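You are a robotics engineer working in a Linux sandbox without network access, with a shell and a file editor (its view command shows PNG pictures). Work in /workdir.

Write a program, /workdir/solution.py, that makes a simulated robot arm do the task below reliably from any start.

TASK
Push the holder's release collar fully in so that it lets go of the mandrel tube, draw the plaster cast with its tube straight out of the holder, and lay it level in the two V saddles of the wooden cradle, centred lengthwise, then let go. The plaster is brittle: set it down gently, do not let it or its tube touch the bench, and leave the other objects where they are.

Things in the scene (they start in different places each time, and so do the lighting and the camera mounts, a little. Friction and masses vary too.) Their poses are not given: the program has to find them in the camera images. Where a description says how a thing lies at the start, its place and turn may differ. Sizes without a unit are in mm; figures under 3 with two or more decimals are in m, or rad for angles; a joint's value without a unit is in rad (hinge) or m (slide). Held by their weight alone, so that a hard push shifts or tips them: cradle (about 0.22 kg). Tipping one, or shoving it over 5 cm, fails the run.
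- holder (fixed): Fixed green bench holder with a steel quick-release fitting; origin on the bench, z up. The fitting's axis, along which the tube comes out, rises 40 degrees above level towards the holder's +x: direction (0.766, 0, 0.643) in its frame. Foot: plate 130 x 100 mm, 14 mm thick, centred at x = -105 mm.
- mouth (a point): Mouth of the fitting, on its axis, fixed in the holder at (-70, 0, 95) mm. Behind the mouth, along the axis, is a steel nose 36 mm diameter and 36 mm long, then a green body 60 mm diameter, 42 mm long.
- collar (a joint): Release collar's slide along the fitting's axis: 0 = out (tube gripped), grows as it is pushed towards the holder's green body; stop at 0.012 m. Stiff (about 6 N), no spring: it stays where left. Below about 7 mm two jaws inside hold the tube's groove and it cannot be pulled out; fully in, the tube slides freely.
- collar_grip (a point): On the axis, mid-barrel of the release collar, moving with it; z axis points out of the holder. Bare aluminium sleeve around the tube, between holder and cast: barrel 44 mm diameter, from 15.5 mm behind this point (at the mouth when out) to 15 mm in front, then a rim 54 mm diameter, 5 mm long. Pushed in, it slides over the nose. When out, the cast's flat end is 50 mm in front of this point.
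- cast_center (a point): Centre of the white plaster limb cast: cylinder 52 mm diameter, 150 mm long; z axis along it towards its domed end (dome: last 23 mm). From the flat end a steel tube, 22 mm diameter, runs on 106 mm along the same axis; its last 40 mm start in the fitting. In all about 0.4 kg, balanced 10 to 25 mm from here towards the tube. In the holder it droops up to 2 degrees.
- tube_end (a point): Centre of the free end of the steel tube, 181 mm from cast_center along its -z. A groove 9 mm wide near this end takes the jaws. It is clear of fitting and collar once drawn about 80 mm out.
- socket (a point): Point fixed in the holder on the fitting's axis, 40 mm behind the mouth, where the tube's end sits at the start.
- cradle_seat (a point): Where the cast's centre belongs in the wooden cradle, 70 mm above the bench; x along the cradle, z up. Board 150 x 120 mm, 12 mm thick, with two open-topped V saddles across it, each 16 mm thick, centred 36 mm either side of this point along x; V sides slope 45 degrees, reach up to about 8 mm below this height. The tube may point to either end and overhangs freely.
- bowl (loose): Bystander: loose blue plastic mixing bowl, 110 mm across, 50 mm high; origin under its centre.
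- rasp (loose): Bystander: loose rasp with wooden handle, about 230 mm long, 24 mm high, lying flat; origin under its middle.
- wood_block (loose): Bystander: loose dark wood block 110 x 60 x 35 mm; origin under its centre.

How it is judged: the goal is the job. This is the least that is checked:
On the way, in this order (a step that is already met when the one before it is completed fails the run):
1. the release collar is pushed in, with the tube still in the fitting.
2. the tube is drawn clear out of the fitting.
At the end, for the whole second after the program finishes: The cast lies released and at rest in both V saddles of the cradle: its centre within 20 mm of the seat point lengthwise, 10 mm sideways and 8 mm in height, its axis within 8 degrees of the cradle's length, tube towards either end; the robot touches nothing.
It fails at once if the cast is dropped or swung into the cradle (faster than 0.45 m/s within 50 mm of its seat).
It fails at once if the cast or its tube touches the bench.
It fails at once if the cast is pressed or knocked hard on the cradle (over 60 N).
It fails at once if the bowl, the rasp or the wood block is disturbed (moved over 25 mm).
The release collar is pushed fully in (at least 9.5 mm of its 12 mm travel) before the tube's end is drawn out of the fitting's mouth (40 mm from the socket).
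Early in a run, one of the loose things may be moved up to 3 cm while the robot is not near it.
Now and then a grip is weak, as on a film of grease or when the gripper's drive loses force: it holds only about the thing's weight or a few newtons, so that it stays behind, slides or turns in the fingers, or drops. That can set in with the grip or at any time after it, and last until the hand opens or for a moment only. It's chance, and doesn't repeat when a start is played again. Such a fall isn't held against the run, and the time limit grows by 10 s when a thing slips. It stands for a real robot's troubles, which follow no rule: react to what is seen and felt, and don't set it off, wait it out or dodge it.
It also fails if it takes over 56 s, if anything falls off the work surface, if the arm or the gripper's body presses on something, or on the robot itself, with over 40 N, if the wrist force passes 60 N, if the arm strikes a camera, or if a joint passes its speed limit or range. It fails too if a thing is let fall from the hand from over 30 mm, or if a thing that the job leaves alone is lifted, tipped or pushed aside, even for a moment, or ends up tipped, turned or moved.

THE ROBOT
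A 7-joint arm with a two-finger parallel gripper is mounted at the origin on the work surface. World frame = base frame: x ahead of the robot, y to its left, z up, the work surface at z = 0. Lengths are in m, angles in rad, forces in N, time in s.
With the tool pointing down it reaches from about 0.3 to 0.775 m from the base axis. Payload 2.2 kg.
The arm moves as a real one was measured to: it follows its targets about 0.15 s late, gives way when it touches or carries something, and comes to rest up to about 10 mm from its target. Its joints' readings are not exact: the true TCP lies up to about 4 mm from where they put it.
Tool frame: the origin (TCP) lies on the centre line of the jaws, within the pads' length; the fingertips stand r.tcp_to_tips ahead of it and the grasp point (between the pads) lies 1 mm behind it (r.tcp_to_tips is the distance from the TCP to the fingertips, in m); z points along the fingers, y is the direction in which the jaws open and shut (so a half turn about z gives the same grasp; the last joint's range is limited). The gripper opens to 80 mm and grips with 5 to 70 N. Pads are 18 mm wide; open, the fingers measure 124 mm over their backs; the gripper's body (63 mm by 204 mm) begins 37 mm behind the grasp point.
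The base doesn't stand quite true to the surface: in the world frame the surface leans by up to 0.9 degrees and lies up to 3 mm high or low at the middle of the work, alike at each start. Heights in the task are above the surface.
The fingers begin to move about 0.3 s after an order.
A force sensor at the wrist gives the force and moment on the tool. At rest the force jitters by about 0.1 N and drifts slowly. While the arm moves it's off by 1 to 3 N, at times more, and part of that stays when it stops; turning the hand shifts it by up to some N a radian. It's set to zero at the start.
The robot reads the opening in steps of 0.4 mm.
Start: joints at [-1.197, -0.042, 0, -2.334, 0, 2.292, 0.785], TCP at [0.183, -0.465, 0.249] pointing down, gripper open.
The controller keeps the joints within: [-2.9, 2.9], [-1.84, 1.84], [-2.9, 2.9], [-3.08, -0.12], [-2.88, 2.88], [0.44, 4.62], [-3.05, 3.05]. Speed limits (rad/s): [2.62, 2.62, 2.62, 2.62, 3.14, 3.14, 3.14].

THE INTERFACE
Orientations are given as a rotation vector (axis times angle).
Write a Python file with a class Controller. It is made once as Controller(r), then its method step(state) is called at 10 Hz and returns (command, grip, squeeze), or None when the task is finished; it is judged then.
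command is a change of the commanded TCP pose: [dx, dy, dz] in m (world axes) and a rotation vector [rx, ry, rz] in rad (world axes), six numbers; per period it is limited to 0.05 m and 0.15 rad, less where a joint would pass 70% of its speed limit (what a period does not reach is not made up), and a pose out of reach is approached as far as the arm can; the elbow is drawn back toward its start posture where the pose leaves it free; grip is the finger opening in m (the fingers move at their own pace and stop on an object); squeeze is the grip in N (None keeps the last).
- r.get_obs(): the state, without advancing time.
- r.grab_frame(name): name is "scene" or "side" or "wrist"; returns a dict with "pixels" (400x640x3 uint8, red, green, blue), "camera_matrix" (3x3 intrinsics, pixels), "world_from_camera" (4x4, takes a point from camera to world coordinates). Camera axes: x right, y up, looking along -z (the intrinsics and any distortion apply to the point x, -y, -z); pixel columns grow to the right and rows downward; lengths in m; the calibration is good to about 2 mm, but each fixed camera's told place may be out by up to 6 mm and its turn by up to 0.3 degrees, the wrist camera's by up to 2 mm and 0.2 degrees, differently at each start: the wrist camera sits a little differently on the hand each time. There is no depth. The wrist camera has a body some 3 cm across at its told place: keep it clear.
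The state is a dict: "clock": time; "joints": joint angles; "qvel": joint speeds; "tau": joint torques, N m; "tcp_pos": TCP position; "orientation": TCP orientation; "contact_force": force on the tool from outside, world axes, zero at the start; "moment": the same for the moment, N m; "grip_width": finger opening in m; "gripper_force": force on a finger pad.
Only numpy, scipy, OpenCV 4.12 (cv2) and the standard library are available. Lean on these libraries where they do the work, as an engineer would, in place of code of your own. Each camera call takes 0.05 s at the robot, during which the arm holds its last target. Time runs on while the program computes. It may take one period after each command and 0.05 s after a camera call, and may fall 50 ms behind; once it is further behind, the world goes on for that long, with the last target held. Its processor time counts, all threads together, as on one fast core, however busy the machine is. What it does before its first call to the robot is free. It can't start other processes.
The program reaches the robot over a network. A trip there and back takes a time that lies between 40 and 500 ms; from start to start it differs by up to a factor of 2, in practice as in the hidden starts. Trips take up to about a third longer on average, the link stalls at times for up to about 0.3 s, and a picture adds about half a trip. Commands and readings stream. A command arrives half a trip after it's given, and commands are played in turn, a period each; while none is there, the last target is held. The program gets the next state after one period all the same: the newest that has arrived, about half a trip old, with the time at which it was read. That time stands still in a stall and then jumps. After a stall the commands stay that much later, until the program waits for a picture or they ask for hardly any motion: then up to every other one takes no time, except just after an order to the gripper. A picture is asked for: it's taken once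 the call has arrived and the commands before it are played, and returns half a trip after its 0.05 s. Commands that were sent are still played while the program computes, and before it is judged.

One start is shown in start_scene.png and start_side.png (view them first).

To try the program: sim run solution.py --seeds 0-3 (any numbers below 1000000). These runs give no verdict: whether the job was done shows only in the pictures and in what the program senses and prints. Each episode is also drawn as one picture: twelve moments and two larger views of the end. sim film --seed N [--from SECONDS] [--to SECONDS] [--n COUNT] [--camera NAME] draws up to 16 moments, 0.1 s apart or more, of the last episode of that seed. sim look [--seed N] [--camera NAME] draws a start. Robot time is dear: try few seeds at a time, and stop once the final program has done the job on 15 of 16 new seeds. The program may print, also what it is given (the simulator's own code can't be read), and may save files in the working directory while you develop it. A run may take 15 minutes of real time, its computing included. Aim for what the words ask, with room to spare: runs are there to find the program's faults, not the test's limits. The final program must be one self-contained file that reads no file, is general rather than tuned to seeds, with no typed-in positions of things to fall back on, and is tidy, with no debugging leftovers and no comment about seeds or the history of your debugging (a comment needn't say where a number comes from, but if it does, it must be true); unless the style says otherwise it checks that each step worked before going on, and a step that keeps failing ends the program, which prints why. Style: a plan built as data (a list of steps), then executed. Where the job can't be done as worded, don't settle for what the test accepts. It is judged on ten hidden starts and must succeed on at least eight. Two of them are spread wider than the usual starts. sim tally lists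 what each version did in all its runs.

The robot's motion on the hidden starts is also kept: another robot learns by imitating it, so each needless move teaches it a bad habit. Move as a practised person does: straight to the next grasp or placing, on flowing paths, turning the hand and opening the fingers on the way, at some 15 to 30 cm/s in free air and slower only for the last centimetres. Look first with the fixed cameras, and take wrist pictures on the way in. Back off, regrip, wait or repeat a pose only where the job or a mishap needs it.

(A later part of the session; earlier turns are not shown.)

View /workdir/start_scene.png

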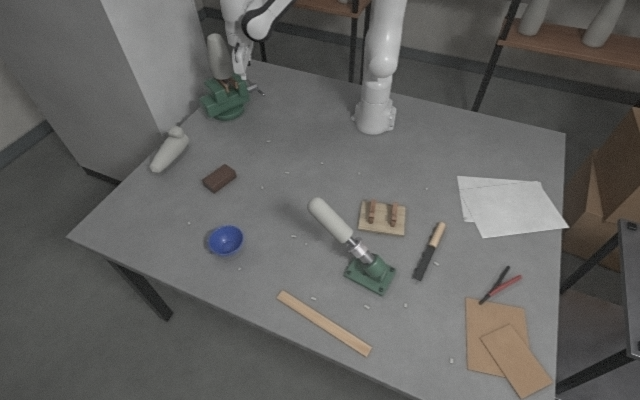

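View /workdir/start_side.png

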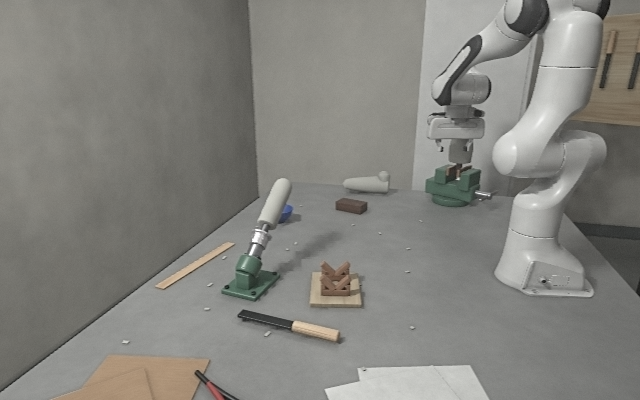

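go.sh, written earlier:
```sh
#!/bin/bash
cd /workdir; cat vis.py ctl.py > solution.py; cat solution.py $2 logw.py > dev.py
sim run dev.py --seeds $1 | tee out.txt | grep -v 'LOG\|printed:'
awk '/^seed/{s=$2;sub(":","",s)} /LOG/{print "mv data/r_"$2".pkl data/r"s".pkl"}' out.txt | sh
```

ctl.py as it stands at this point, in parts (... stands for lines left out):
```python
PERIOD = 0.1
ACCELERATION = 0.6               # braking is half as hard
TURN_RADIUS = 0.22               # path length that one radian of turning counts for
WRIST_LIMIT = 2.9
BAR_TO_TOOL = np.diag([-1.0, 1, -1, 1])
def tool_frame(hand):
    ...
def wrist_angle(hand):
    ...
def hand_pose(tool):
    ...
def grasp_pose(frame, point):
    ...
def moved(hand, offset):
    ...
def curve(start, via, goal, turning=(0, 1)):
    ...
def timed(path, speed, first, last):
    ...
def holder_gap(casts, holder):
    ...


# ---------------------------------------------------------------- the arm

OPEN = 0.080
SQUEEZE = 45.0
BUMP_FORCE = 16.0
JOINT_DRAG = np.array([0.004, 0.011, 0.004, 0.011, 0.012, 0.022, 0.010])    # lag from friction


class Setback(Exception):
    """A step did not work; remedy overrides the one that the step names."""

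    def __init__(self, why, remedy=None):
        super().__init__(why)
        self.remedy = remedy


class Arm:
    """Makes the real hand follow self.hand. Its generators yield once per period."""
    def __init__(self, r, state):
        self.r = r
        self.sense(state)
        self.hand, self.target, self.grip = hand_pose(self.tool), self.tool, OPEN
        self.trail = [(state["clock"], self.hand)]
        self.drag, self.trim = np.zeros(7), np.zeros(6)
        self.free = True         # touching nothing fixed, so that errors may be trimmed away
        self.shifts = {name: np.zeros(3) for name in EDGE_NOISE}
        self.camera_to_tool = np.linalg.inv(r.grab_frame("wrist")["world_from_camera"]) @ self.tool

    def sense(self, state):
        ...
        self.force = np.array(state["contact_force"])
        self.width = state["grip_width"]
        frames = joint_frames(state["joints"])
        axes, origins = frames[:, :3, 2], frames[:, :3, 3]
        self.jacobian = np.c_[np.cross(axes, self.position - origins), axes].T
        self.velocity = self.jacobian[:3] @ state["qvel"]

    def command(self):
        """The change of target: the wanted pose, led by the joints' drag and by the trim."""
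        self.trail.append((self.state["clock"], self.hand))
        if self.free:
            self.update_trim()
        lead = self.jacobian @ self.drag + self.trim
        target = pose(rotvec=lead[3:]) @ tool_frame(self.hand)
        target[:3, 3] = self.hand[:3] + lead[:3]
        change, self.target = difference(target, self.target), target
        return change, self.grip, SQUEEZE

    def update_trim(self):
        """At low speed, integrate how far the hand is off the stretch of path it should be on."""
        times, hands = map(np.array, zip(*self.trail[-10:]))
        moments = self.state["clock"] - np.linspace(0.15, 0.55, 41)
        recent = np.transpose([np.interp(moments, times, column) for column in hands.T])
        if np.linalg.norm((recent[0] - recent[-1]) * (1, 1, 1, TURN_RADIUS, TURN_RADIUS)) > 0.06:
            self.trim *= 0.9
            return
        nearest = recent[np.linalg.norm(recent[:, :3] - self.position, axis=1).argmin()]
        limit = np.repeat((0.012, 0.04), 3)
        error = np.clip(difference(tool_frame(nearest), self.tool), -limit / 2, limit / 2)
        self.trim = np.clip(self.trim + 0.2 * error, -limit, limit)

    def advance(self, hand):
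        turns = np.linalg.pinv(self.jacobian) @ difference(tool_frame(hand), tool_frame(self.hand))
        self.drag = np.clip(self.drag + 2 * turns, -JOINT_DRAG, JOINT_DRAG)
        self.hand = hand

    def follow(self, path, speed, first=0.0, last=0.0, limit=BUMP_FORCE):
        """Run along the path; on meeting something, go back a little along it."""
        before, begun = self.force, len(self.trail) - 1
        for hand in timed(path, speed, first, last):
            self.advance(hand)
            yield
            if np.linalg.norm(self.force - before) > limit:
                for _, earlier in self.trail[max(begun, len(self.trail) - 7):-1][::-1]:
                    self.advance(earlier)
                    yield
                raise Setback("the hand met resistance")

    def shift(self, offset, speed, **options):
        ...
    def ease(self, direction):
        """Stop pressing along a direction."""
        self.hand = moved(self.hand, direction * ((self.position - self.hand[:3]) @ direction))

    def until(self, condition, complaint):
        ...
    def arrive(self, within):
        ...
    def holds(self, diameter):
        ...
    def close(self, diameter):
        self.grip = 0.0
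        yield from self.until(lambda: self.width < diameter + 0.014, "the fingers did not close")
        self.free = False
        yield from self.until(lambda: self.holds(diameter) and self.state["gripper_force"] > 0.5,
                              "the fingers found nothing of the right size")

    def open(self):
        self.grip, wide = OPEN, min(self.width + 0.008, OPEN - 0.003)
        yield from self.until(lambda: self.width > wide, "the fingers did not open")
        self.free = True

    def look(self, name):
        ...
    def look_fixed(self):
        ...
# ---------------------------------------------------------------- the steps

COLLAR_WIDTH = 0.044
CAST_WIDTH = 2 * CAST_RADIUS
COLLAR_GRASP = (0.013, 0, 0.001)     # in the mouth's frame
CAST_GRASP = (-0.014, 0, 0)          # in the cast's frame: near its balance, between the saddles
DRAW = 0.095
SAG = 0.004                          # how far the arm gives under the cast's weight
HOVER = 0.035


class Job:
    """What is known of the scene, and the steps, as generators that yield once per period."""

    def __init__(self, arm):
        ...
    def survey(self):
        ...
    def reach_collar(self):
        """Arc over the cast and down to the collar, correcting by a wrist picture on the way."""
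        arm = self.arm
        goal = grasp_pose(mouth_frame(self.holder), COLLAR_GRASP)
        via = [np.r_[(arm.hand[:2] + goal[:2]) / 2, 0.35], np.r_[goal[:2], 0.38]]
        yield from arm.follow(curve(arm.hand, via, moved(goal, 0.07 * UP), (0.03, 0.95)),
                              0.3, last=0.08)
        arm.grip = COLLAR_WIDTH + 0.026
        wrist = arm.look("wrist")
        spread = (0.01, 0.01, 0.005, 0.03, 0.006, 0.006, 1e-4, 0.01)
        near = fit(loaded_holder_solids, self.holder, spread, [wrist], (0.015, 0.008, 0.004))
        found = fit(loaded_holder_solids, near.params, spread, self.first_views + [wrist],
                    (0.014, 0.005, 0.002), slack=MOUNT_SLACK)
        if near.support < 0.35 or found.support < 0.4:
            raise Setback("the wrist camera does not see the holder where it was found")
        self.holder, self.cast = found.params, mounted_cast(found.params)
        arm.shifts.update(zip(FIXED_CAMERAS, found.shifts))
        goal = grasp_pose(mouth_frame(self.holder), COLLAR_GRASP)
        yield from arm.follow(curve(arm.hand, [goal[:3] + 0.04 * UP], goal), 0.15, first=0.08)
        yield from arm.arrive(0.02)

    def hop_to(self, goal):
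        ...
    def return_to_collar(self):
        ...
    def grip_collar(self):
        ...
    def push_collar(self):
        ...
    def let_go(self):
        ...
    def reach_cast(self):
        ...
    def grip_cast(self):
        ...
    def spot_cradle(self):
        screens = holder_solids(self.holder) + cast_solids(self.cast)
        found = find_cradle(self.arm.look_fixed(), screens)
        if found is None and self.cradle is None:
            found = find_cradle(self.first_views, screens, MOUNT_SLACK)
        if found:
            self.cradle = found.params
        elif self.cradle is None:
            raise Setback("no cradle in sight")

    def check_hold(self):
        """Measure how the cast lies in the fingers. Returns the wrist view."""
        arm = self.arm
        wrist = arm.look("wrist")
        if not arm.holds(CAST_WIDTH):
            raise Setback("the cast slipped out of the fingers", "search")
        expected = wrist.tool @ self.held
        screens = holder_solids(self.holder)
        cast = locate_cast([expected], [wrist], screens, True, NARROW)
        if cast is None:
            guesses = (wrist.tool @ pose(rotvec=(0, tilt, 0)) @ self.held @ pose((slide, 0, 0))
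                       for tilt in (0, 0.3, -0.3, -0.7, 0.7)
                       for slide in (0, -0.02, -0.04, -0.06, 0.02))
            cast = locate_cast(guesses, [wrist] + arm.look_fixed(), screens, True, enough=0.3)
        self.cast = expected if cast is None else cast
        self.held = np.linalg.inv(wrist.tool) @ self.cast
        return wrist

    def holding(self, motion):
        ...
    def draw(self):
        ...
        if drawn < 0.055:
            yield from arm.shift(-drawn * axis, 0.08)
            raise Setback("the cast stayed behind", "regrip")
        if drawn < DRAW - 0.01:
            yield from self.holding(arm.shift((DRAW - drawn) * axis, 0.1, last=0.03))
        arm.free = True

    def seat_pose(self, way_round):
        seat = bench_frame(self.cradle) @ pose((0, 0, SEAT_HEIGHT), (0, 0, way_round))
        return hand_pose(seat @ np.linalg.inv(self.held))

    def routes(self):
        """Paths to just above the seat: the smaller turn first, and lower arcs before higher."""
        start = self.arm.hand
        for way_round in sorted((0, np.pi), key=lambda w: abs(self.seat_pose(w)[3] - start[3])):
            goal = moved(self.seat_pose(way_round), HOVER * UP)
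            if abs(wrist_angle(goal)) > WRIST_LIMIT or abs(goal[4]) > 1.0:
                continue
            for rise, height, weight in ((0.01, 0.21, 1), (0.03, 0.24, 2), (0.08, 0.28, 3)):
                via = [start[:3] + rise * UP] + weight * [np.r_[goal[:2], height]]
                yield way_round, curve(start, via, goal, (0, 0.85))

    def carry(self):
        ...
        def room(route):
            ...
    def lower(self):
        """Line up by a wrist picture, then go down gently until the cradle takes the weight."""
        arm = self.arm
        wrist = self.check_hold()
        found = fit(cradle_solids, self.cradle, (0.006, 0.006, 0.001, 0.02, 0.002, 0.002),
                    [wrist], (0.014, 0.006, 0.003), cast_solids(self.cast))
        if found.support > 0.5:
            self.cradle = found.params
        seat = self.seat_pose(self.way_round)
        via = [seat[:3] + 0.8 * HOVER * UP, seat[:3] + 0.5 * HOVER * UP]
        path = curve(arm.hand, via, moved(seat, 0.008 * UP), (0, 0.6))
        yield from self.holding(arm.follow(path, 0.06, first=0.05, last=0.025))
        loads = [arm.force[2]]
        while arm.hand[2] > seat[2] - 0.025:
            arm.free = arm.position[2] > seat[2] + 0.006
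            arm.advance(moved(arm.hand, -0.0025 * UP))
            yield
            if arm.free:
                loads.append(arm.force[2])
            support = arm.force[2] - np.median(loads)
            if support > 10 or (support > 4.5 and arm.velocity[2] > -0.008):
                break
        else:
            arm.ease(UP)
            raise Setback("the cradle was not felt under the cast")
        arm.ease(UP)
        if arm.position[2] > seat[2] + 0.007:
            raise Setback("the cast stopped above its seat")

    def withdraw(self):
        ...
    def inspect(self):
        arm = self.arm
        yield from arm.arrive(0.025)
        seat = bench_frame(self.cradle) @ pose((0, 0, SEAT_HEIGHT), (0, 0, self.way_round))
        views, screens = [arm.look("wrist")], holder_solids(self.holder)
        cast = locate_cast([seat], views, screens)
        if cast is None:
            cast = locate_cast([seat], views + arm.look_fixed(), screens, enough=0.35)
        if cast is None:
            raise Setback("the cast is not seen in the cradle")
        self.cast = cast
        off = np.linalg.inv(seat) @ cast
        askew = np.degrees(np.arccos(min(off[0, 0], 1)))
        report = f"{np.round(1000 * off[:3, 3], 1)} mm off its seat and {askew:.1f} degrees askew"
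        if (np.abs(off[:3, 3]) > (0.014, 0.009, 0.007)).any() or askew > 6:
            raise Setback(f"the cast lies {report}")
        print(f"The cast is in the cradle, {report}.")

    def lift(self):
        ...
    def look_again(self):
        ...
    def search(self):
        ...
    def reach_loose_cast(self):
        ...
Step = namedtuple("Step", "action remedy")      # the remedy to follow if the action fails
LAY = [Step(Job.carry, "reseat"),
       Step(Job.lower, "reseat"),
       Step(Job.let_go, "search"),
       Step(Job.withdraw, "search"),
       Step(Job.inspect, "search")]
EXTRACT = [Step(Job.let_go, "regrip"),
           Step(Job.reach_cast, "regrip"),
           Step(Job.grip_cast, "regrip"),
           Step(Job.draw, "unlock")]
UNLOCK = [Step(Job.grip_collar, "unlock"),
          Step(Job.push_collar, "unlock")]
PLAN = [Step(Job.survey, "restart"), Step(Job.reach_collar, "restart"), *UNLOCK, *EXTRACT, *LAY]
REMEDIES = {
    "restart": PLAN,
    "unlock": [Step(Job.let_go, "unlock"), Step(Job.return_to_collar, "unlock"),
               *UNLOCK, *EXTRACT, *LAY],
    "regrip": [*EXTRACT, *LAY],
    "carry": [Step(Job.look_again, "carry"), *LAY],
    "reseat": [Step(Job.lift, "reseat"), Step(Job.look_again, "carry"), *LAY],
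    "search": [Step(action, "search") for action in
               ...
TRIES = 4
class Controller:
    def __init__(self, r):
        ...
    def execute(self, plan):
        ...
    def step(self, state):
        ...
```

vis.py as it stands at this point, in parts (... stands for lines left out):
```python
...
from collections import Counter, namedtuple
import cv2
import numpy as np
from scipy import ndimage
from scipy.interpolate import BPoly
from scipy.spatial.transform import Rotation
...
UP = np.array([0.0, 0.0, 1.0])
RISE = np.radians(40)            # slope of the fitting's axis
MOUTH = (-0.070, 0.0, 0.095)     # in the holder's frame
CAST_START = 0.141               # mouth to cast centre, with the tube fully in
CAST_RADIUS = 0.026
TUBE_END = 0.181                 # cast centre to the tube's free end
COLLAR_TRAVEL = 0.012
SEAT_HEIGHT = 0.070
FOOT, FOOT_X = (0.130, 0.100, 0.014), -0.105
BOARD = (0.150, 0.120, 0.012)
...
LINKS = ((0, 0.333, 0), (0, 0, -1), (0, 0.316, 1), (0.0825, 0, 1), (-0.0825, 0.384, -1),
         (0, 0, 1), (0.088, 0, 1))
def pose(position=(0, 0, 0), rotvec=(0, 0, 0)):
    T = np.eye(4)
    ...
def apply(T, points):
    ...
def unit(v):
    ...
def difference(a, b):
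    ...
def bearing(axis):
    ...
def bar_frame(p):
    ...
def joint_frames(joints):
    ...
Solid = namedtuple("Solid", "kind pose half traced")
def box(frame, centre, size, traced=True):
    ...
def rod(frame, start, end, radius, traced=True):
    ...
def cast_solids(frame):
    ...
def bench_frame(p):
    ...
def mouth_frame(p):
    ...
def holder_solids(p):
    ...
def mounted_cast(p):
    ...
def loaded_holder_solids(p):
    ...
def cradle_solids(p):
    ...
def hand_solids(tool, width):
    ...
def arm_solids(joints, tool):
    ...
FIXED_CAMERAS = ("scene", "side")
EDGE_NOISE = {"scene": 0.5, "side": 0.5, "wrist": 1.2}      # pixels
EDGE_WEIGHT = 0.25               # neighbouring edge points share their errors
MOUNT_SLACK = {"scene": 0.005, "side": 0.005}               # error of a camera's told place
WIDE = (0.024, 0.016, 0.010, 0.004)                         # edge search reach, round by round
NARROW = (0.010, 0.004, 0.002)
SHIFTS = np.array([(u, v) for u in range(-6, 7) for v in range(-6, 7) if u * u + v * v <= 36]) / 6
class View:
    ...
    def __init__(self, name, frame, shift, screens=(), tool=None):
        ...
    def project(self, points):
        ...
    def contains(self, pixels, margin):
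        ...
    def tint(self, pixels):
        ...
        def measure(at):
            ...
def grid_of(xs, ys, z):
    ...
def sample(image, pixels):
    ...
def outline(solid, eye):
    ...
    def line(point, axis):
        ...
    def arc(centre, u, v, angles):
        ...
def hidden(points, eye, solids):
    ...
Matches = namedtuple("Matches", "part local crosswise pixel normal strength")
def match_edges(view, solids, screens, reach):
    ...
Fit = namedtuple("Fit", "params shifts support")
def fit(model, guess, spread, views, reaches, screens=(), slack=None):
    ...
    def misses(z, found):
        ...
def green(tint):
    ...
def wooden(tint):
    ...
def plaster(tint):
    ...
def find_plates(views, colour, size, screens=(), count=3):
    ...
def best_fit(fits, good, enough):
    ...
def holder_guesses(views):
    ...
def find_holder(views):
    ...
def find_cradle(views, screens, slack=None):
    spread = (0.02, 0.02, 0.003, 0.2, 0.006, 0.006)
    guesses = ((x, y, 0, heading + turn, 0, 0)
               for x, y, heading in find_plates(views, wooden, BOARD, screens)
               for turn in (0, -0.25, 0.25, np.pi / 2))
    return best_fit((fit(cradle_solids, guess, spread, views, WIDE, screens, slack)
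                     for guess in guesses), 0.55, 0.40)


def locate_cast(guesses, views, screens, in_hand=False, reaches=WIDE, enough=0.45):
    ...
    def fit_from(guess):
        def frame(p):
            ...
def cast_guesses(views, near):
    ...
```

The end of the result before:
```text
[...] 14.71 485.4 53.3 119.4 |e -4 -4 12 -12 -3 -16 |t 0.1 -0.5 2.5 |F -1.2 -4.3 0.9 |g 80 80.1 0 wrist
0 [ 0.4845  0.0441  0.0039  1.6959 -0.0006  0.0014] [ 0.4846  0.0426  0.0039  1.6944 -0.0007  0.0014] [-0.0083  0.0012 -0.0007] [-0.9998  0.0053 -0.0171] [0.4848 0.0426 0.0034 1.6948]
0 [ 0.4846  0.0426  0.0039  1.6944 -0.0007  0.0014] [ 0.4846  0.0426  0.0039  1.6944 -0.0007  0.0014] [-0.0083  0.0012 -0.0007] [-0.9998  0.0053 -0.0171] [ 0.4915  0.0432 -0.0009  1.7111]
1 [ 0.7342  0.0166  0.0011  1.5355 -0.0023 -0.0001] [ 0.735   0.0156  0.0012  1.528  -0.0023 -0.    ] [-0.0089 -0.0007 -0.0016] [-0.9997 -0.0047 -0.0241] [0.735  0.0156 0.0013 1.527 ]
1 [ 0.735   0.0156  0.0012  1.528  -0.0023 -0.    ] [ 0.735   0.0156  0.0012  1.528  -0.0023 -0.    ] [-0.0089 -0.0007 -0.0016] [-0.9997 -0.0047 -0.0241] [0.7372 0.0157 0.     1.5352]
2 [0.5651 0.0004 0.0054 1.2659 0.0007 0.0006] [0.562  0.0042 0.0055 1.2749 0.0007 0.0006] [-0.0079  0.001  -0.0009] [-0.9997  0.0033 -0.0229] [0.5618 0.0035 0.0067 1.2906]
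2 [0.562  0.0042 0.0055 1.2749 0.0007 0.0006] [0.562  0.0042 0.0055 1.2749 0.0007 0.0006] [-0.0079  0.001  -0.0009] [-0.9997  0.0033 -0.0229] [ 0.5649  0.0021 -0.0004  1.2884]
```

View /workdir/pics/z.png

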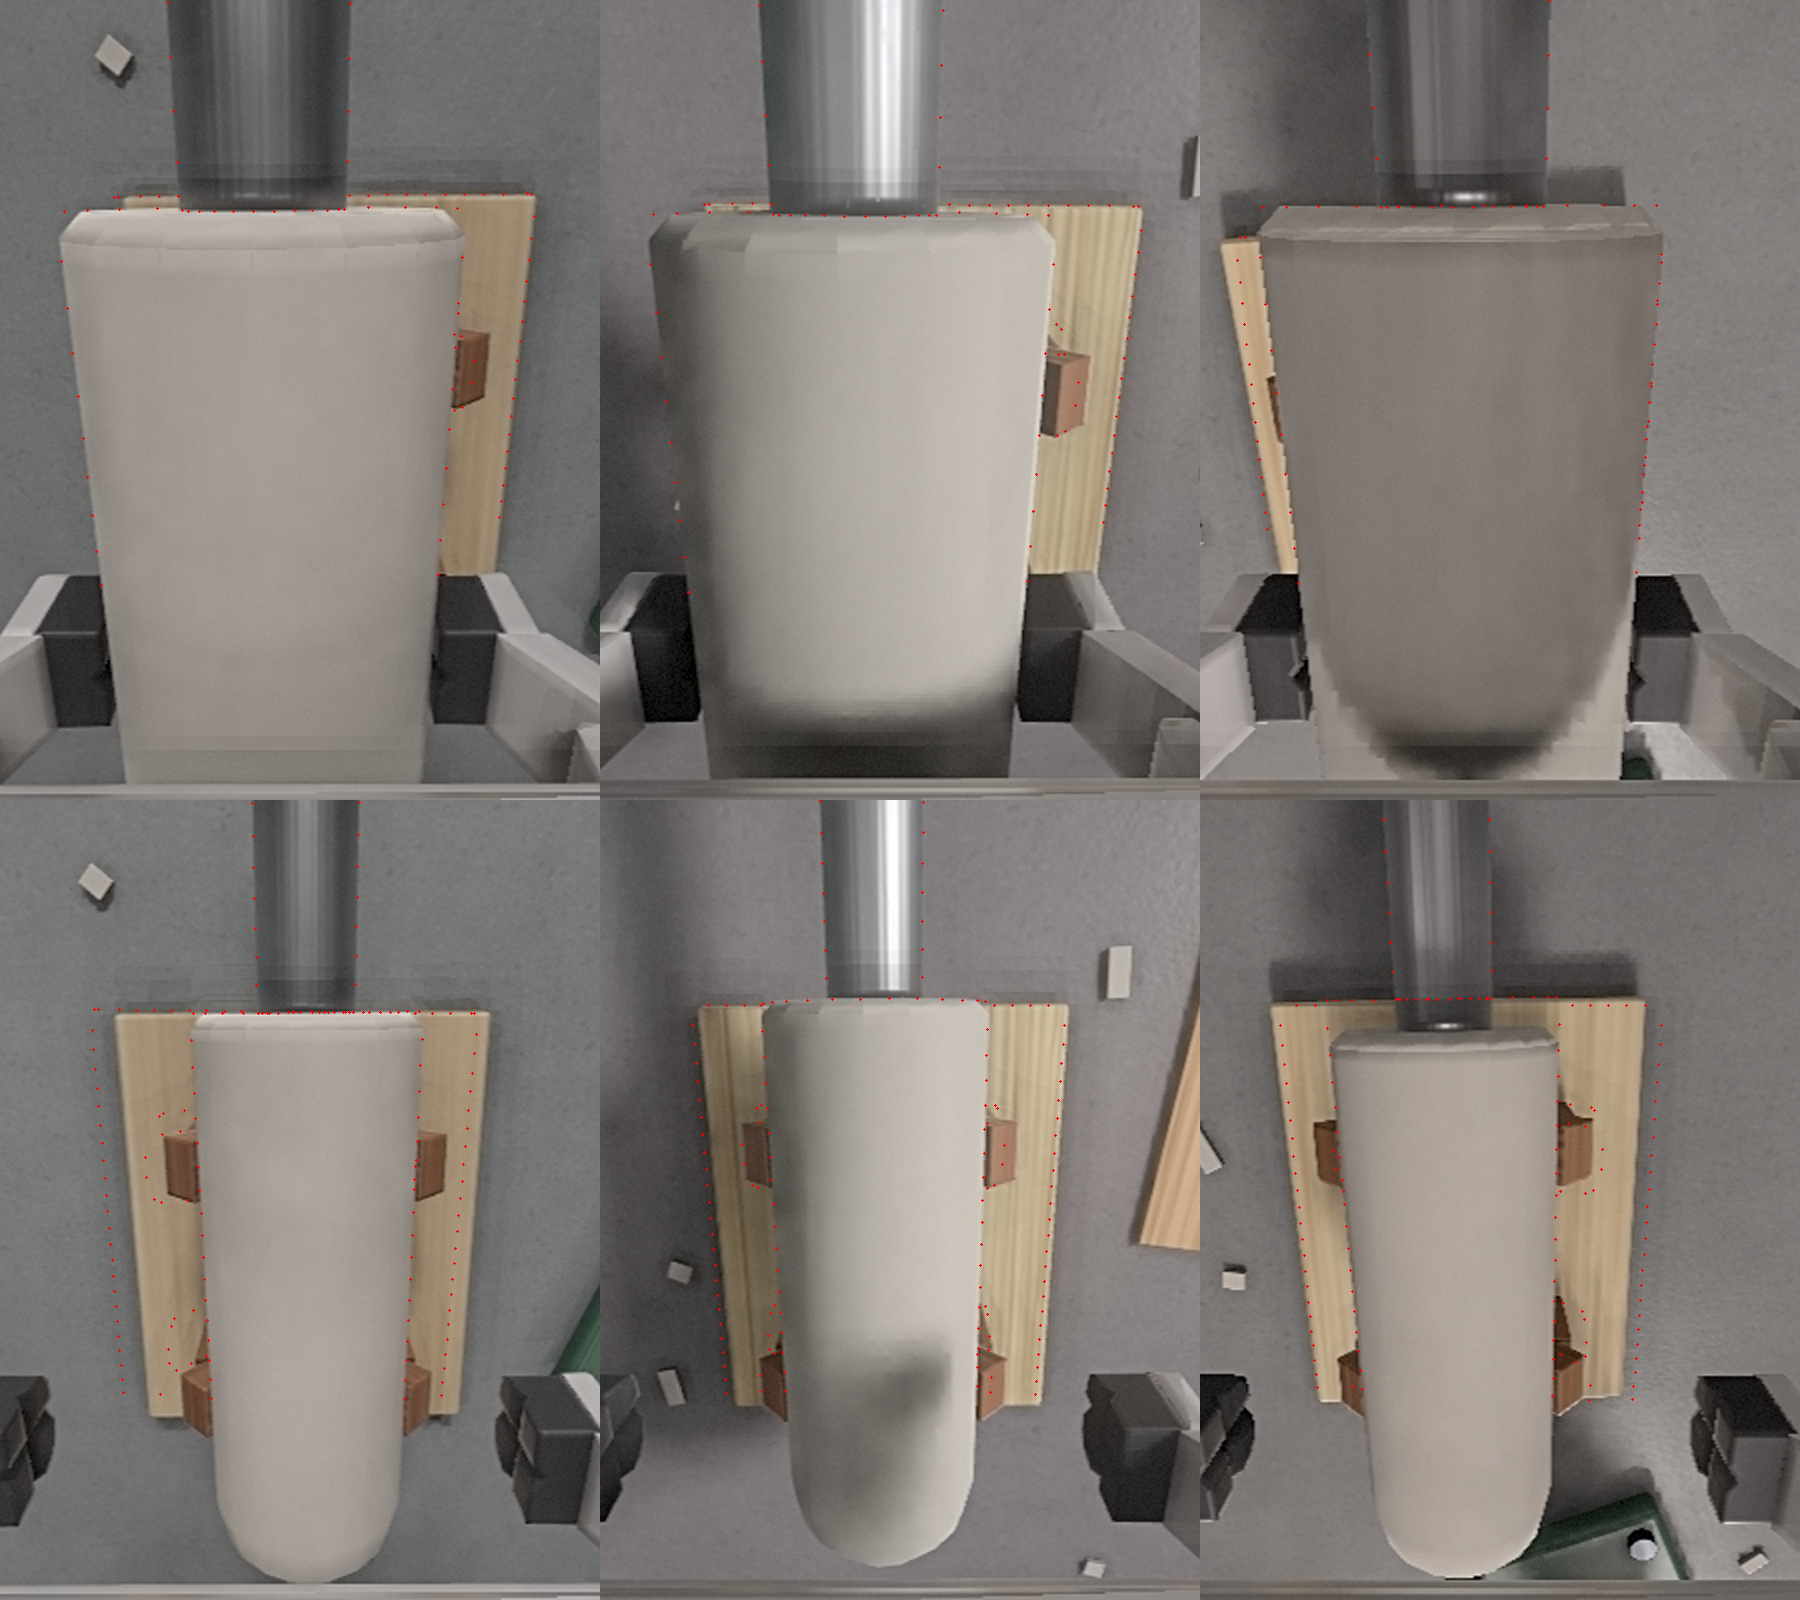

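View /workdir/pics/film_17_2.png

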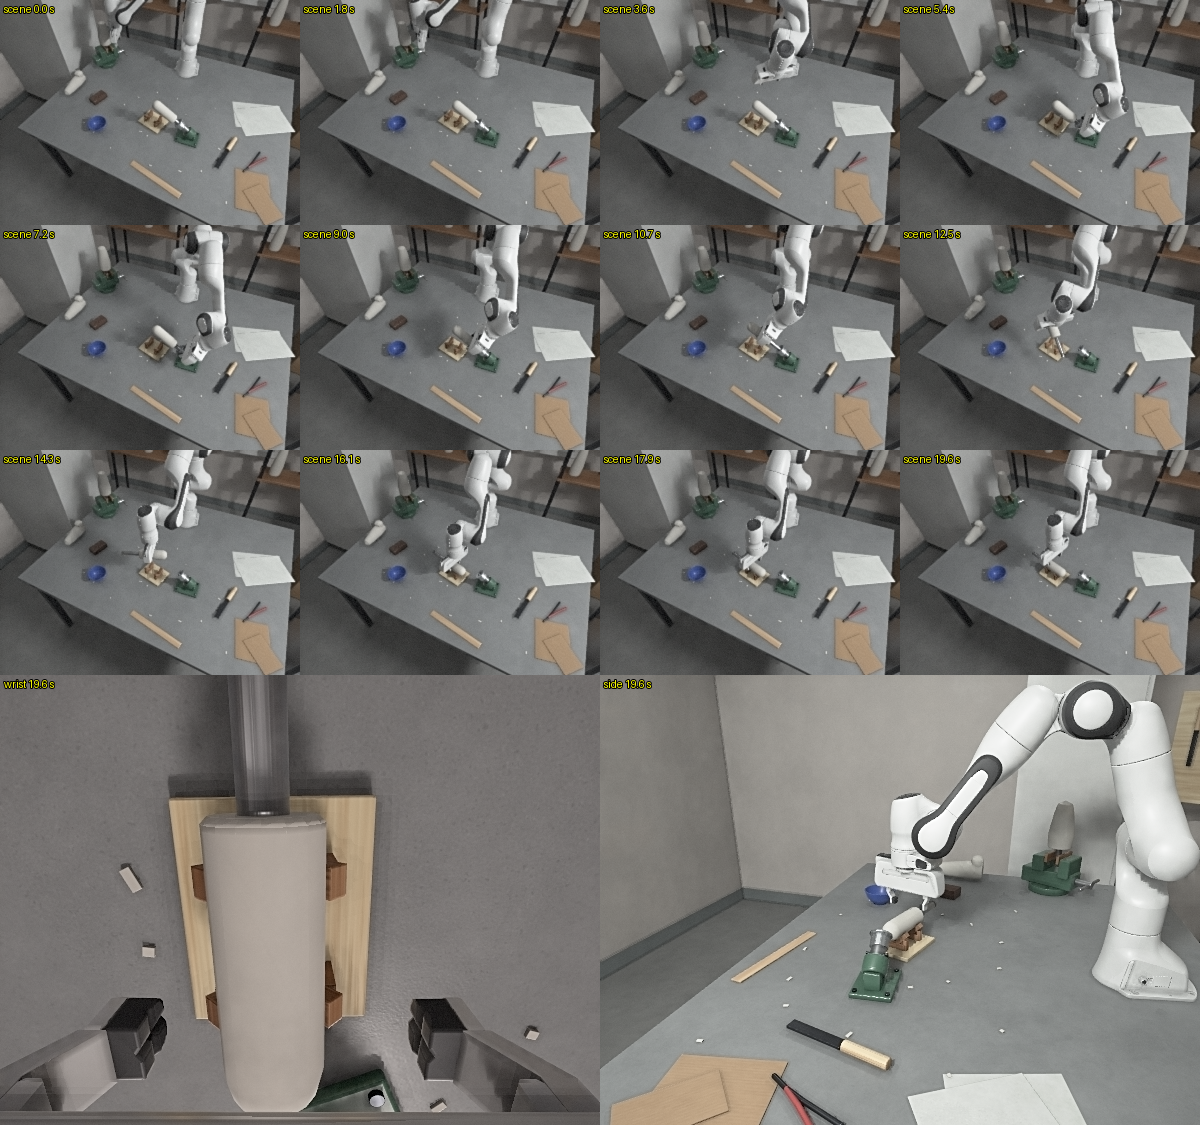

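```bash
cd /workdir; cat > j.py <<'E'
import sys,dbg,numpy as np,solution as M,kin
L,F,S=dbg.load(sys.argv[1]);a,b=map(float,sys.argv[2:4])
T=M.pose(L[0][0]['tcp_pos'],L[0][0]['orientation']);TT=[]
for s in S[:-1]:
    c=s['cmd'];p=T[:3,3]+c[:3];T=M.pose(rotvec=c[3:])@T;T[:3,3]=p;TT.append(T)
f=lambda v:' '.join('%5.0f'%(x*1e3) for x in v)
for k in range(2,len(L)):
    st=L[k][0]
    if a<st['clock']<b:
        J=kin.jac(st['joints'],st['tcp_pos']);e=np.linalg.pinv(J)@M.difference(TT[k-2],M.pose(st['tcp_pos'],st['orientation']))
        print('%.2f'%st['clock'],'e',f(e),'|v',f(st['qvel']),'|tau',f(st['tau'][4:]))
E
python3 j.py 0 11.2 14.4; echo; python3 j.py 3 3.6 5.5;echo;  python3 j.py 2 15 18
```

```text
11.27 e     1   -90    -1  -117   129   119  -129 |v    44  -403   123  -622   930   483  -698 |tau  1474  3128  -529
11.36 e    -0   -56   -15  -114   153   146  -167 |v    35  -279    17  -655  1109   610  -977 |tau  1452  3128  -525
11.46 e    -5    23   -21   -82   112   149  -133 |v     2    27   -65  -635   978   735  -974 |tau   939  3038  -281
11.56 e    -3    57   -10   -39    63   136   -70 |v   -34   337   -91  -534   569   860  -621 |tau   908  3674  -181
11.66 e    -1    63     0    -9    42   110   -36 |v   -57   519     2  -258   273   798  -258 |tau  1140  3721  -266
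11.76 e    -2    54     5    -0    37    89   -36 |v     1   524     3   -66   160   615  -128 |tau  1228  3616  -371
11.86 e    -4    44     9    -1    36    78   -39 |v    -2   432    13    -3   121   449  -111 |tau  1236  3585  -382
11.96 e    -6    37    12    -3    36    71   -36 |v   -30   344    57   -10   101   363   -89 |tau  1196  3547  -364
12.06 e    -7    31    14    -2    35    63   -35 |v   -50   280    86   -12    77   298   -64 |tau  1172  3566  -368
12.32 e    -9    -3    11     0    24    25   -27 |v   -31    64    31     3    10    80   -14 |tau  1168  3668  -366
12.41 e   -13     8    15    -0    33    39   -35 |v   -35    -0    24     2    28    42   -32 |tau  1235  3622  -390
12.52 e   -15    20    18     2    40    48   -38 |v   -83    42    66     3    86    94   -79 |tau  1191  3543  -386
12.62 e   -16    29    20     6    41    54   -39 |v   -99   116    92     2    99   165   -89 |tau  1130  3564  -379
12.72 e   -16    32    21    12    38    53   -37 |v   -96   163   101    -0    89   219   -79 |tau  1095  3613  -370
12.82 e   -16    28    21    17    34    44   -34 |v   -83   164    94    11    62   213   -52 |tau  1080  3679  -365
12.92 e   -15    22    20    18    29    34   -30 |v   -65   131    75    43    25   133   -25 |tau  1078  3720  -367
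13.02 e   -15    19    19    18    27    30   -28 |v   -53    87    60    59     4    77    -7 |tau  1077  3690  -362
13.12 e   -15    20    19    17    25    29   -27 |v   -51    64    54    51     0    47    -0 |tau  1035  3660  -375
13.22 e   -15    20    18    15    24    30   -26 |v   -45    62    46    39     1    45     3 |tau   977  3662  -364
13.32 e   -15    21    18    15    23    32   -26 |v   -42    67    46    28     2    55     2 |tau   929  3676  -370
13.41 e   -15    24    18    17    22    34   -26 |v   -40    13    36     7     1    27    -1 |tau   886  3710  -373
13.53 e   -14    29    18    19    21    36   -25 |v   -41    16    40     5     3    38     3 |tau   814  3693  -381
13.62 e   -14    34    18    21    21    38   -25 |v   -41    20    36    12    -2    40     2 |tau   762  3630  -374
13.72 e    -9     4    12    15    12    12   -18 |v   -26     8    29    20     1    -6     1 |tau   557  3708  -335
13.82 e    -8     4    11    12    11    12   -17 |v   -13     0     8    40     1    -1     0 |tau   400  3424  -294
13.92 e    -8     4    11    10    10    12   -17 |v   -19    -1    21    15    -0    -5     0 |tau   323  3373  -275
14.03 e    -7     4    10     8     9    12   -16 |v   -26    -2    23    25     2     0     3 |tau   242  3204  -263
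14.12 e    -7     4     9     4     8    12   -15 |v   -25     1    22    25    -0    -0     2 |tau   175  2990  -245
14.22 e    -0   -31     0    -5    -4   -20    -6 |v   -12    -3     6    22     3    -1     1 |tau  -100  2790  -212
14.32 e    12   -57   -13   -25   -25   -72    10 |v     2  -109     1    -2    -2  -122    -1 |tau  -778  1333  -116

3.66 e    24    76    -5    21   -82    22    -2 |v   371   534  -181     0  -419   209    -1 |tau  -914  1666   107
3.76 e    15    55    -9    21   -56    21    12 |v   296   403  -276     1  -244   252     0 |tau  -868  1603   324
3.86 e    12    42   -10    18   -42    18    23 |v   232   261  -301     5   -97   227     2 |tau  -882  1603   391
4.20 e    11     9    -3    14   -24     1    17 |v    61     4   -37    27    -3     1     7 |tau  -902  1557   389
4.30 e    13    29    -8    11   -35    16    31 |v    76     5   -78    -1     1    44    15 |tau  -888  1597   401
4.39 e    16    52   -13    12   -47    32    46 |v   156   110  -184    -2    -7   158    58 |tau  -984  1628   414
4.50 e    18    59   -15    16   -51    33    49 |v   210   266  -255     0   -64   270   130 |tau  -966  1583   399
4.60 e    19    51   -14    21   -47    23    44 |v   215   313  -268     1   -79   281   153 |tau  -917  1599   395
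4.69 e    19    41   -12    26   -42    13    38 |v   213   259  -255     7   -62   229   119 |tau  -863  1632   367
4.80 e    18    28   -10    26   -35     5    30 |v   210   153  -231    52    -4   136    52 |tau  -856  1640   374
4.90 e    16    21    -8    24   -30     1    25 |v   201    67  -207    52     3    79    12 |tau  -605  1598   382
5.00 e    14    17    -6    21   -23    -1    21 |v   189    13  -188    33    -0    42    -1 |tau  -259  1573   340
5.10 e    10    14    -4    18   -16    -1    16 |v   175     2  -172    30     0    20    -3 |tau   105  1568   266
5.19 e     7    11    -2    16    -8    -2    10 |v   163     1  -162    19    -1    14    -1 |tau   456  1569   193
5.30 e     3     8     1    13     2    -1     3 |v   145    -2  -148    16    -1    12     1 |tau   916  1562    86
5.39 e    -0     4     3    11     8    -1    -3 |v   126    -4  -103   -44   164   -16   -28 |tau  -200  1745   -78

15.26 e    -6    -5     8     4    22    24     1 |v   -53    21    42     3     1    51    13 |tau   939  3908   366
15.36 e    -4    -1    12    -3    26    36     2 |v   -22     2    15     7     0    27     6 |tau   911  3791   381
15.47 e    -7     8    15    -4    31    48    -3 |v   -58     3    96     0    -3    34    30 |tau   861  3814   381
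15.56 e   -10    17    17    -2    34    56    -6 |v   -83    39   125   -23     1    98    28 |tau   896  3777   372
15.66 e   -13    24    18     4    36    60    -7 |v  -104    97   131   -13    -4   147    17 |tau   936  3849   374
15.75 e   -14    23    18     9    35    57    -7 |v  -114   121   135     0     1   183    12 |tau   976  3867   374
15.86 e   -13    17    16    12    32    46    -5 |v  -108   108   116     2   -12   198     5 |tau   906  3905   381
15.97 e   -12    15    15    14    29    36    -3 |v   -96    46    92    20    -1   104     3 |tau   786  3689   408
16.06 e   -10    17    14    15    26    34    -1 |v   -89    31    87    19     0    64     9 |tau   636  3775   389
16.17 e    -8    18    12    15    22    33     0 |v   -79    35    78    19    -1    57     5 |tau   436  3698   399
16.27 e    -7    20    10    16    19    33     2 |v   -74    38    70    21    -1    55     5 |tau   248  3625   419
16.36 e    -5    22     9    17    17    34     3 |v   -69    29    68    19    -1    34    -1 |tau    98  3701   454
16.46 e    -4    25     8    18    15    36     4 |v   -63    21    68    13    -4    32     6 |tau   -67  3706   452
16.56 e    -3    30     7    21    13    39     5 |v   -58     0    57     3    -1    11     8 |tau  -276  3775   416
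16.66 e    -2    35     6    23    11    42     5 |v   -60     2    56     2    -2    23     9 |tau  -464  3766   408
16.76 e     5    10    -2    18     1    20    11 |v   -52     7    52    14    -1    18    16 |tau  -652  3754   403
16.79 e     5    10    -2    17     0    20    12 |v   -47     2    48    18   -17    -1    26 |tau  -691  3857   407
16.97 e     4    10    -2    14    -0    21     8 |v   -32     1    40     9   -35     2    44 |tau  -691  3797   338
17.06 e     4     9    -2    12    -0    21     8 |v   -11    -1    15    34   -17     9    15 |tau  -628  3539   379
17.15 e     3     9    -2     8     0    21     7 |v   -23     1    17    39   -22    -1    15 |tau  -693  3278   373
17.26 e     3     9    -1     6     1    21     7 |v   -35    -3    35     1   -36     0    24 |tau  -683  3310   373
17.37 e    10   -21   -10    -2   -11    -5    13 |v   -43    -0    40    -3   -39    -3    28 |tau  -674  3346   370
17.47 e    23   -50   -24   -20   -31   -57    26 |v   -38     1    40    -1   -41     1    26 |tau  -700  3374   375
17.56 e    33   -87   -35   -35   -45   -89    37 |v   -13   -24    -0    42   -88    -4    51 |tau  -709  2988   382
17.67 e    33  -109   -36   -43   -47  -108    38 |v     1  -140     0    -4  -165  -300   102 |tau  -718  1670   387
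17.76 e    28  -112   -33   -43   -44   -99    34 |v    -0  -261     1   -37  -181  -349   125 |tau  -646  2014   376
17.84 e    23  -100   -28   -39   -41   -86    30 |v    -4  -345     2   -48  -158  -352   102 |tau  -581  1942   355
17.96 e    16   -65   -20   -31   -34   -57    25 |v   -14  -336    -0   -61  -117  -316    59 |tau  -603  1761   363
```

```bash
cd /workdir; python3 - <<'E'
s=open('ctl.py').read()
def rep(a,b,n=1):
    global s
    assert s.count(a)>=1,a
    s=s.replace(a,b)
def cut(a,b,new):
    global s
    i=s.index(a);j=s.index(b,i);s=s[:i]+new+s[j:]
cut("def curve","def timed",'''def curve(start, via, goal, turning=(0, 1), tilting=(0, 1)):
    """Hand poses along a Bezier curve; the hand turns and tilts over the given stretches of it."""
    u = np.linspace(0, 1, 120)
    points = BPoly(np.array([start[:3], *via, goal[:3]])[:, None], (0, 1))(u)
    share = np.transpose([np.interp(u, stretch, (0, 1)) for stretch in (turning, tilting)])
    return np.c_[points, start[3:] + share ** 2 * (3 - 2 * share) * (goal - start)[3:]]


''')
cut("JOINT_DRAG =","\n\n\nclass Setback",'''JOINT_DRAG = np.array([0, 0.006, 0.001, 0.005, 0.016, 0.016, 0.012])     # lag from friction
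# Which errors (shift, then turn) may be corrected: in the air, on a support, or held fast.
FREE, RESTING, BOUND = np.ones(6), np.array([1, 1, 0, 1, 1, 1]), np.zeros(6)''')
cut("        self.drag, self.trim =","        self.shifts =",'''        self.drag, self.error, self.trim = np.zeros(7), np.zeros(6), np.zeros(6)
        self.freedom = FREE
''')
cut("    def command(self)","    def follow",'''    def command(self):
        """The change of target: the wanted pose, led by the joints' drag and by the error seen."""
        self.trail.append((self.state["clock"], self.hand))
        speeds = self.state["qvel"]
        elbow_drift = speeds - np.linalg.pinv(self.jacobian) @ self.jacobian @ speeds
        self.note_turns(elbow_drift * PERIOD)
        self.error += 0.6 * (self.freedom * self.path_error() - self.error)
        self.trim = np.clip(self.trim + 0.08 * self.error, -ERROR_LIMIT, ERROR_LIMIT)
        lead = self.jacobian @ self.drag + 0.8 * self.error + self.trim
        target = pose(rotvec=lead[3:]) @ tool_frame(self.hand)
        target[:3, 3] = self.hand[:3] + lead[:3]
        change, self.target = difference(target, self.target), target
        return change, self.grip, SQUEEZE

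    def path_error(self):
        """How far the hand is off the stretch of path it should be on; it fades out with speed."""
        times, hands = map(np.array, zip(*self.trail[-10:]))
        moments = self.state["clock"] - np.linspace(0.15, 0.55, 41)
        recent = np.transpose([np.interp(moments, times, column) for column in hands.T])
        stretch = np.linalg.norm((recent[0] - recent[-1]) * (1, 1, 1, 0.5, 0.5))
        nearest = recent[np.linalg.norm(recent[:, :3] - self.position, axis=1).argmin()]
        error = np.clip(difference(tool_frame(nearest), self.tool), -ERROR_LIMIT, ERROR_LIMIT)
        return error * np.interp(stretch, (0.06, 0.12), (1, 0))

    def note_turns(self, turns):
        self.drag = np.clip(self.drag + 2 * turns, -JOINT_DRAG, JOINT_DRAG)

    def advance(self, hand):
        change = difference(tool_frame(hand), tool_frame(self.hand))
        self.note_turns(np.linalg.pinv(self.jacobian) @ change)
        self.hand = hand

''')
rep("# Which errors","ERROR_LIMIT = np.repeat((0.008, 0.03), 3)\n# Which errors")
rep("self.free = False","self.freedom = BOUND");rep("free = True","freedom = FREE")
rep("arm.free = arm.position[2] > seat[2] + 0.006","airborne = arm.position[2] > seat[2] + 0.006\n            arm.freedom = FREE if airborne else RESTING")
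rep("if arm.free:","if airborne:")
rep('''        yield from arm.follow(curve(arm.hand, via, moved(goal, 0.07 * UP), (0.03, 0.95)),
                              0.3, last=0.08)''','''        path = curve(arm.hand, via, moved(goal, 0.07 * UP), (0.03, 0.95), (0.03, 0.95))
        yield from arm.follow(path, 0.3, last=0.08)''')
cut("            for rise, height, weight in","    def carry",'''            onward = start[:3] + 0.03 * (tool_frame(start) @ self.held)[:3, 0]
            for rise, height, weight in ((0, 0.21, 1), (0.02, 0.22, 2), (0.07, 0.27, 3)):
                via = [onward + rise * UP] + weight * [np.r_[goal[:2], height]]
                yield way_round, curve(start, via, goal, (0, 0.8), (0, 0.75))

''')
rep("(0, 0.6))","(0, 0.6), (0, 0.6))")
rep("        found = find_cradle(self.arm.look_fixed(), screens)",'        found = find_cradle(self.arm.look_fixed() + [self.arm.look("wrist")], screens)')
cut("        found = fit(cradle_solids, self.cradle, (0.006","        seat = self.seat_pose(self.way_round)","        self.refine_cradle(wrist)\n")
rep('''    def check_hold(self):''','''    def refine_cradle(self, wrist):
        """Fit what shows of the cradle beside the cast, keeping off the cast's own edges."""
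        screens = [s._replace(half=s.half + (0.005, 0.001, 0.001)) for s in cast_solids(self.cast)]
        found = fit(cradle_solids, self.cradle, (0.003, 0.003, 0.002, 0.02, 0.002, 0.002),
                    [wrist], NARROW, screens)
        if found.support > 0.5:
            self.cradle = found.params

    def seat(self, way_round):
        return bench_frame(self.cradle) @ pose((0, 0, SEAT_HEIGHT), (0, 0, way_round))

    def check_hold(self):''')
cut("    def seat_pose","    def routes",'''    def seat_pose(self, way_round):
        return hand_pose(self.seat(way_round) @ np.linalg.inv(self.held))

''')
cut("        seat = bench_frame(self.cradle) @ pose((0, 0, SEAT_HEIGHT), (0, 0, self.way_round))","        askew =",'''        wrist, screens = arm.look("wrist"), holder_solids(self.holder)
        cast = locate_cast([self.cast], [wrist], screens, reaches=(0.005, 0.003, 0.002))
        if cast is None:
            cast = locate_cast([self.cast, self.seat(self.way_round)], [wrist] + arm.look_fixed(),
                               screens, enough=0.35)
        if cast is None:
            raise Setback("the cast is not seen in the cradle")
        self.cast = cast
        self.refine_cradle(wrist)
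        off = np.linalg.inv(self.seat(self.way_round)) @ cast
''')
rep('''        arm.ease(UP)
        if arm.position[2] > seat[2] + 0.007''','''        arm.ease(UP)
        self.cast = arm.tool @ self.held
        if arm.position[2] > seat[2] + 0.007''')
rep('''        self.hand = moved(self.hand, direction * ((self.position - self.hand[:3]) @ direction))
''','''        self.hand = moved(self.hand, direction * ((self.position - self.hand[:3]) @ direction))
        self.trim[:3] -= direction * (self.trim[:3] @ direction)
''')
rep("SAG = 0.004 ","SAG = 0.003 ")
open('ctl.py','w').write(s)
s=open('vis.py').read()
rep("find_plates(views, wooden, BOARD, screens)","find_plates(fixed, wooden, BOARD, screens)")
rep('''    guesses = ((x, y, 0, heading + turn''','''    fixed = [view for view in views if view.name in FIXED_CAMERAS]
    guesses = ((x, y, 0, heading + turn''')
open('vis.py','w').write(s)
E
cat > sm.py <<'E'
import sys,dbg,numpy as np,solution as M
f=lambda v:' '.join('%.0f'%(x*1e3) for x in v)
for i in sys.argv[1:]:
    L,F,S=dbg.load(i);s=S[-1];w=np.array([l[0]['grip_width'] for l in L]);P=np.array([l[0]['tcp_pos'] for l in L]);gf=np.array([l[0]['gripper_force'] for l in L])
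    m=M.apply(np.linalg.inv(M.mouth_frame(s['holder'])),P);g=np.array([l[3] for l in L])
    c=np.flatnonzero(w<.046);a,b=c[0],c[-1];k=np.flatnonzero((abs(w-.051)<.002)&(g==0));k=k[k>b];e=k[-1]
    seat=M.bench_frame(s['cradle'])@M.pose((0,0,.07),(0,0,s['way']));C=M.apply(np.linalg.inv(seat),np.array([(M.pose(l[0]['tcp_pos'],l[0]['orientation'])@s['held'])[:3,3] for l in L]))
    cr=[x['cradle'] for x in S if x['cradle'] is not None]
    print(i,'collar',f(m[a-2]),'push %.1f'%((m[a,0]-m[a:b,0].min())*1e3),'| hop lat',f([abs(m[b:k[0],1]).max()]),'cast',f(m[k[0]-2]-[.127,0,-.003]),'| top',f([P[k,2].max()]),'lat',f(C[e-12:,1][::2]),'| rel',f(C[e]),'| dcr',f((cr[-1]-cr[0])[:4]),'way %.0f'%s['way'],'gf %.0f'%gf[k[2:]].min())
E
./go.sh 0-3; python3 sm.py 0 1 2 3
```

```text
seed 0: ran (16.5 s, 0.43 s of it while the program computed)
  peaks (forces smoothed over 0.04 s; joint_speed as a share of its limit): {'wrist_N': 15.76, 'joint_speed': 0.28}
    The cast is in the cradle, [-0.4  0.4  1.7] mm off its seat and 1.3 degrees askew.
    H2:0.70 H1:0.71 H3:0.71 C3:0.73 P1:0.86 P1:0.86 C1:0.75 P1:0.90 C1:0.65
seed 1: ran (16.07 s, 0.42 s of it while the program computed)
  peaks (forces smoothed over 0.04 s; joint_speed as a share of its limit): {'wrist_N': 17.02, 'joint_speed': 0.44}
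    The cast is in the cradle, [0.4 0.  2.4] mm off its seat and 1.4 degrees askew.
    H2:0.65 H1:0.68 H3:0.66 C3:0.72 P1:0.83 P1:0.81 C1:0.88 P1:0.86 C1:0.85
seed 2: ran (20.14 s, 0.93 s of it while the program computed)
  peaks (forces smoothed over 0.04 s; joint_speed as a share of its limit): {'wrist_N': 19.96, 'joint_speed': 0.44}
    The cast is in the cradle, [-3.2 -0.4  2.3] mm off its seat and 0.1 degrees askew.
    H2:0.67 H1:0.73 H3:0.71 C3:0.52 C3:0.47 C3:0.53 C3:0.31 C3:0.19 C3:0.26 C3:0.14 C3:0.24 C3:0.18 C3:0.09 C3:0.10 C3:0.16 P1:0.86 P1:0.88 C1:0.00 P1:0.95 C1:0.80
seed 3: ran (16.53 s, 0.43 s of it while the program computed)
  peaks (forces smoothed over 0.04 s; joint_speed as a share of its limit): {'wrist_N': 14.2, 'joint_speed': 0.31}
    The cast is in the cradle, [-0.6  0.   1.8] mm off its seat and 0.5 degrees askew.
    H2:0.71 H1:0.71 H3:0.73 C3:0.69 P1:0.86 P1:0.87 C1:0.80 P1:0.96 C1:0.72
seed 0 drawn, picture: /workdir/pics/film_21_0.png
seed 1 drawn, picture: /workdir/pics/film_21_1.png
seed 2 drawn, picture: /workdir/pics/film_21_2.png
seed 3 drawn, picture: /workdir/pics/film_21_3.png
4 run
0 collar 14 0 1 push 12.6 | hop lat 11 cast -7 -0 4 | top 248 lat -4 -5 -7 -3 -0 -1 -0 0 1 1 1 0 2 | rel -0 -0 2 | dcr 2 -2 -4 -1 way 3 gf 45
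1 collar 13 1 2 push 12.8 | hop lat 10 cast -7 -0 3 | top 239 lat -9 3 0 -3 -1 -0 -0 -0 0 1 2 4 4 | rel 0 -0 2 | dcr -0 -0 -0 -18 way 3 gf 45
2 collar 14 1 2 push 12.6 | hop lat 11 cast -10 -1 4 | top 242 lat 9 4 3 3 1 -0 -0 0 0 -1 -3 -3 -4 -4 -5 | rel -3 -0 5 | dcr 0 4 -3 3 way 0 gf 45
3 collar 13 1 3 push 12.3 | hop lat 10 cast -10 -4 4 | top 255 lat -9 -3 -3 -3 -3 -2 -0 -0 0 1 1 3 3 | rel -0 -0 2 | dcr -1 -2 -2 3 way 3 gf 38
```

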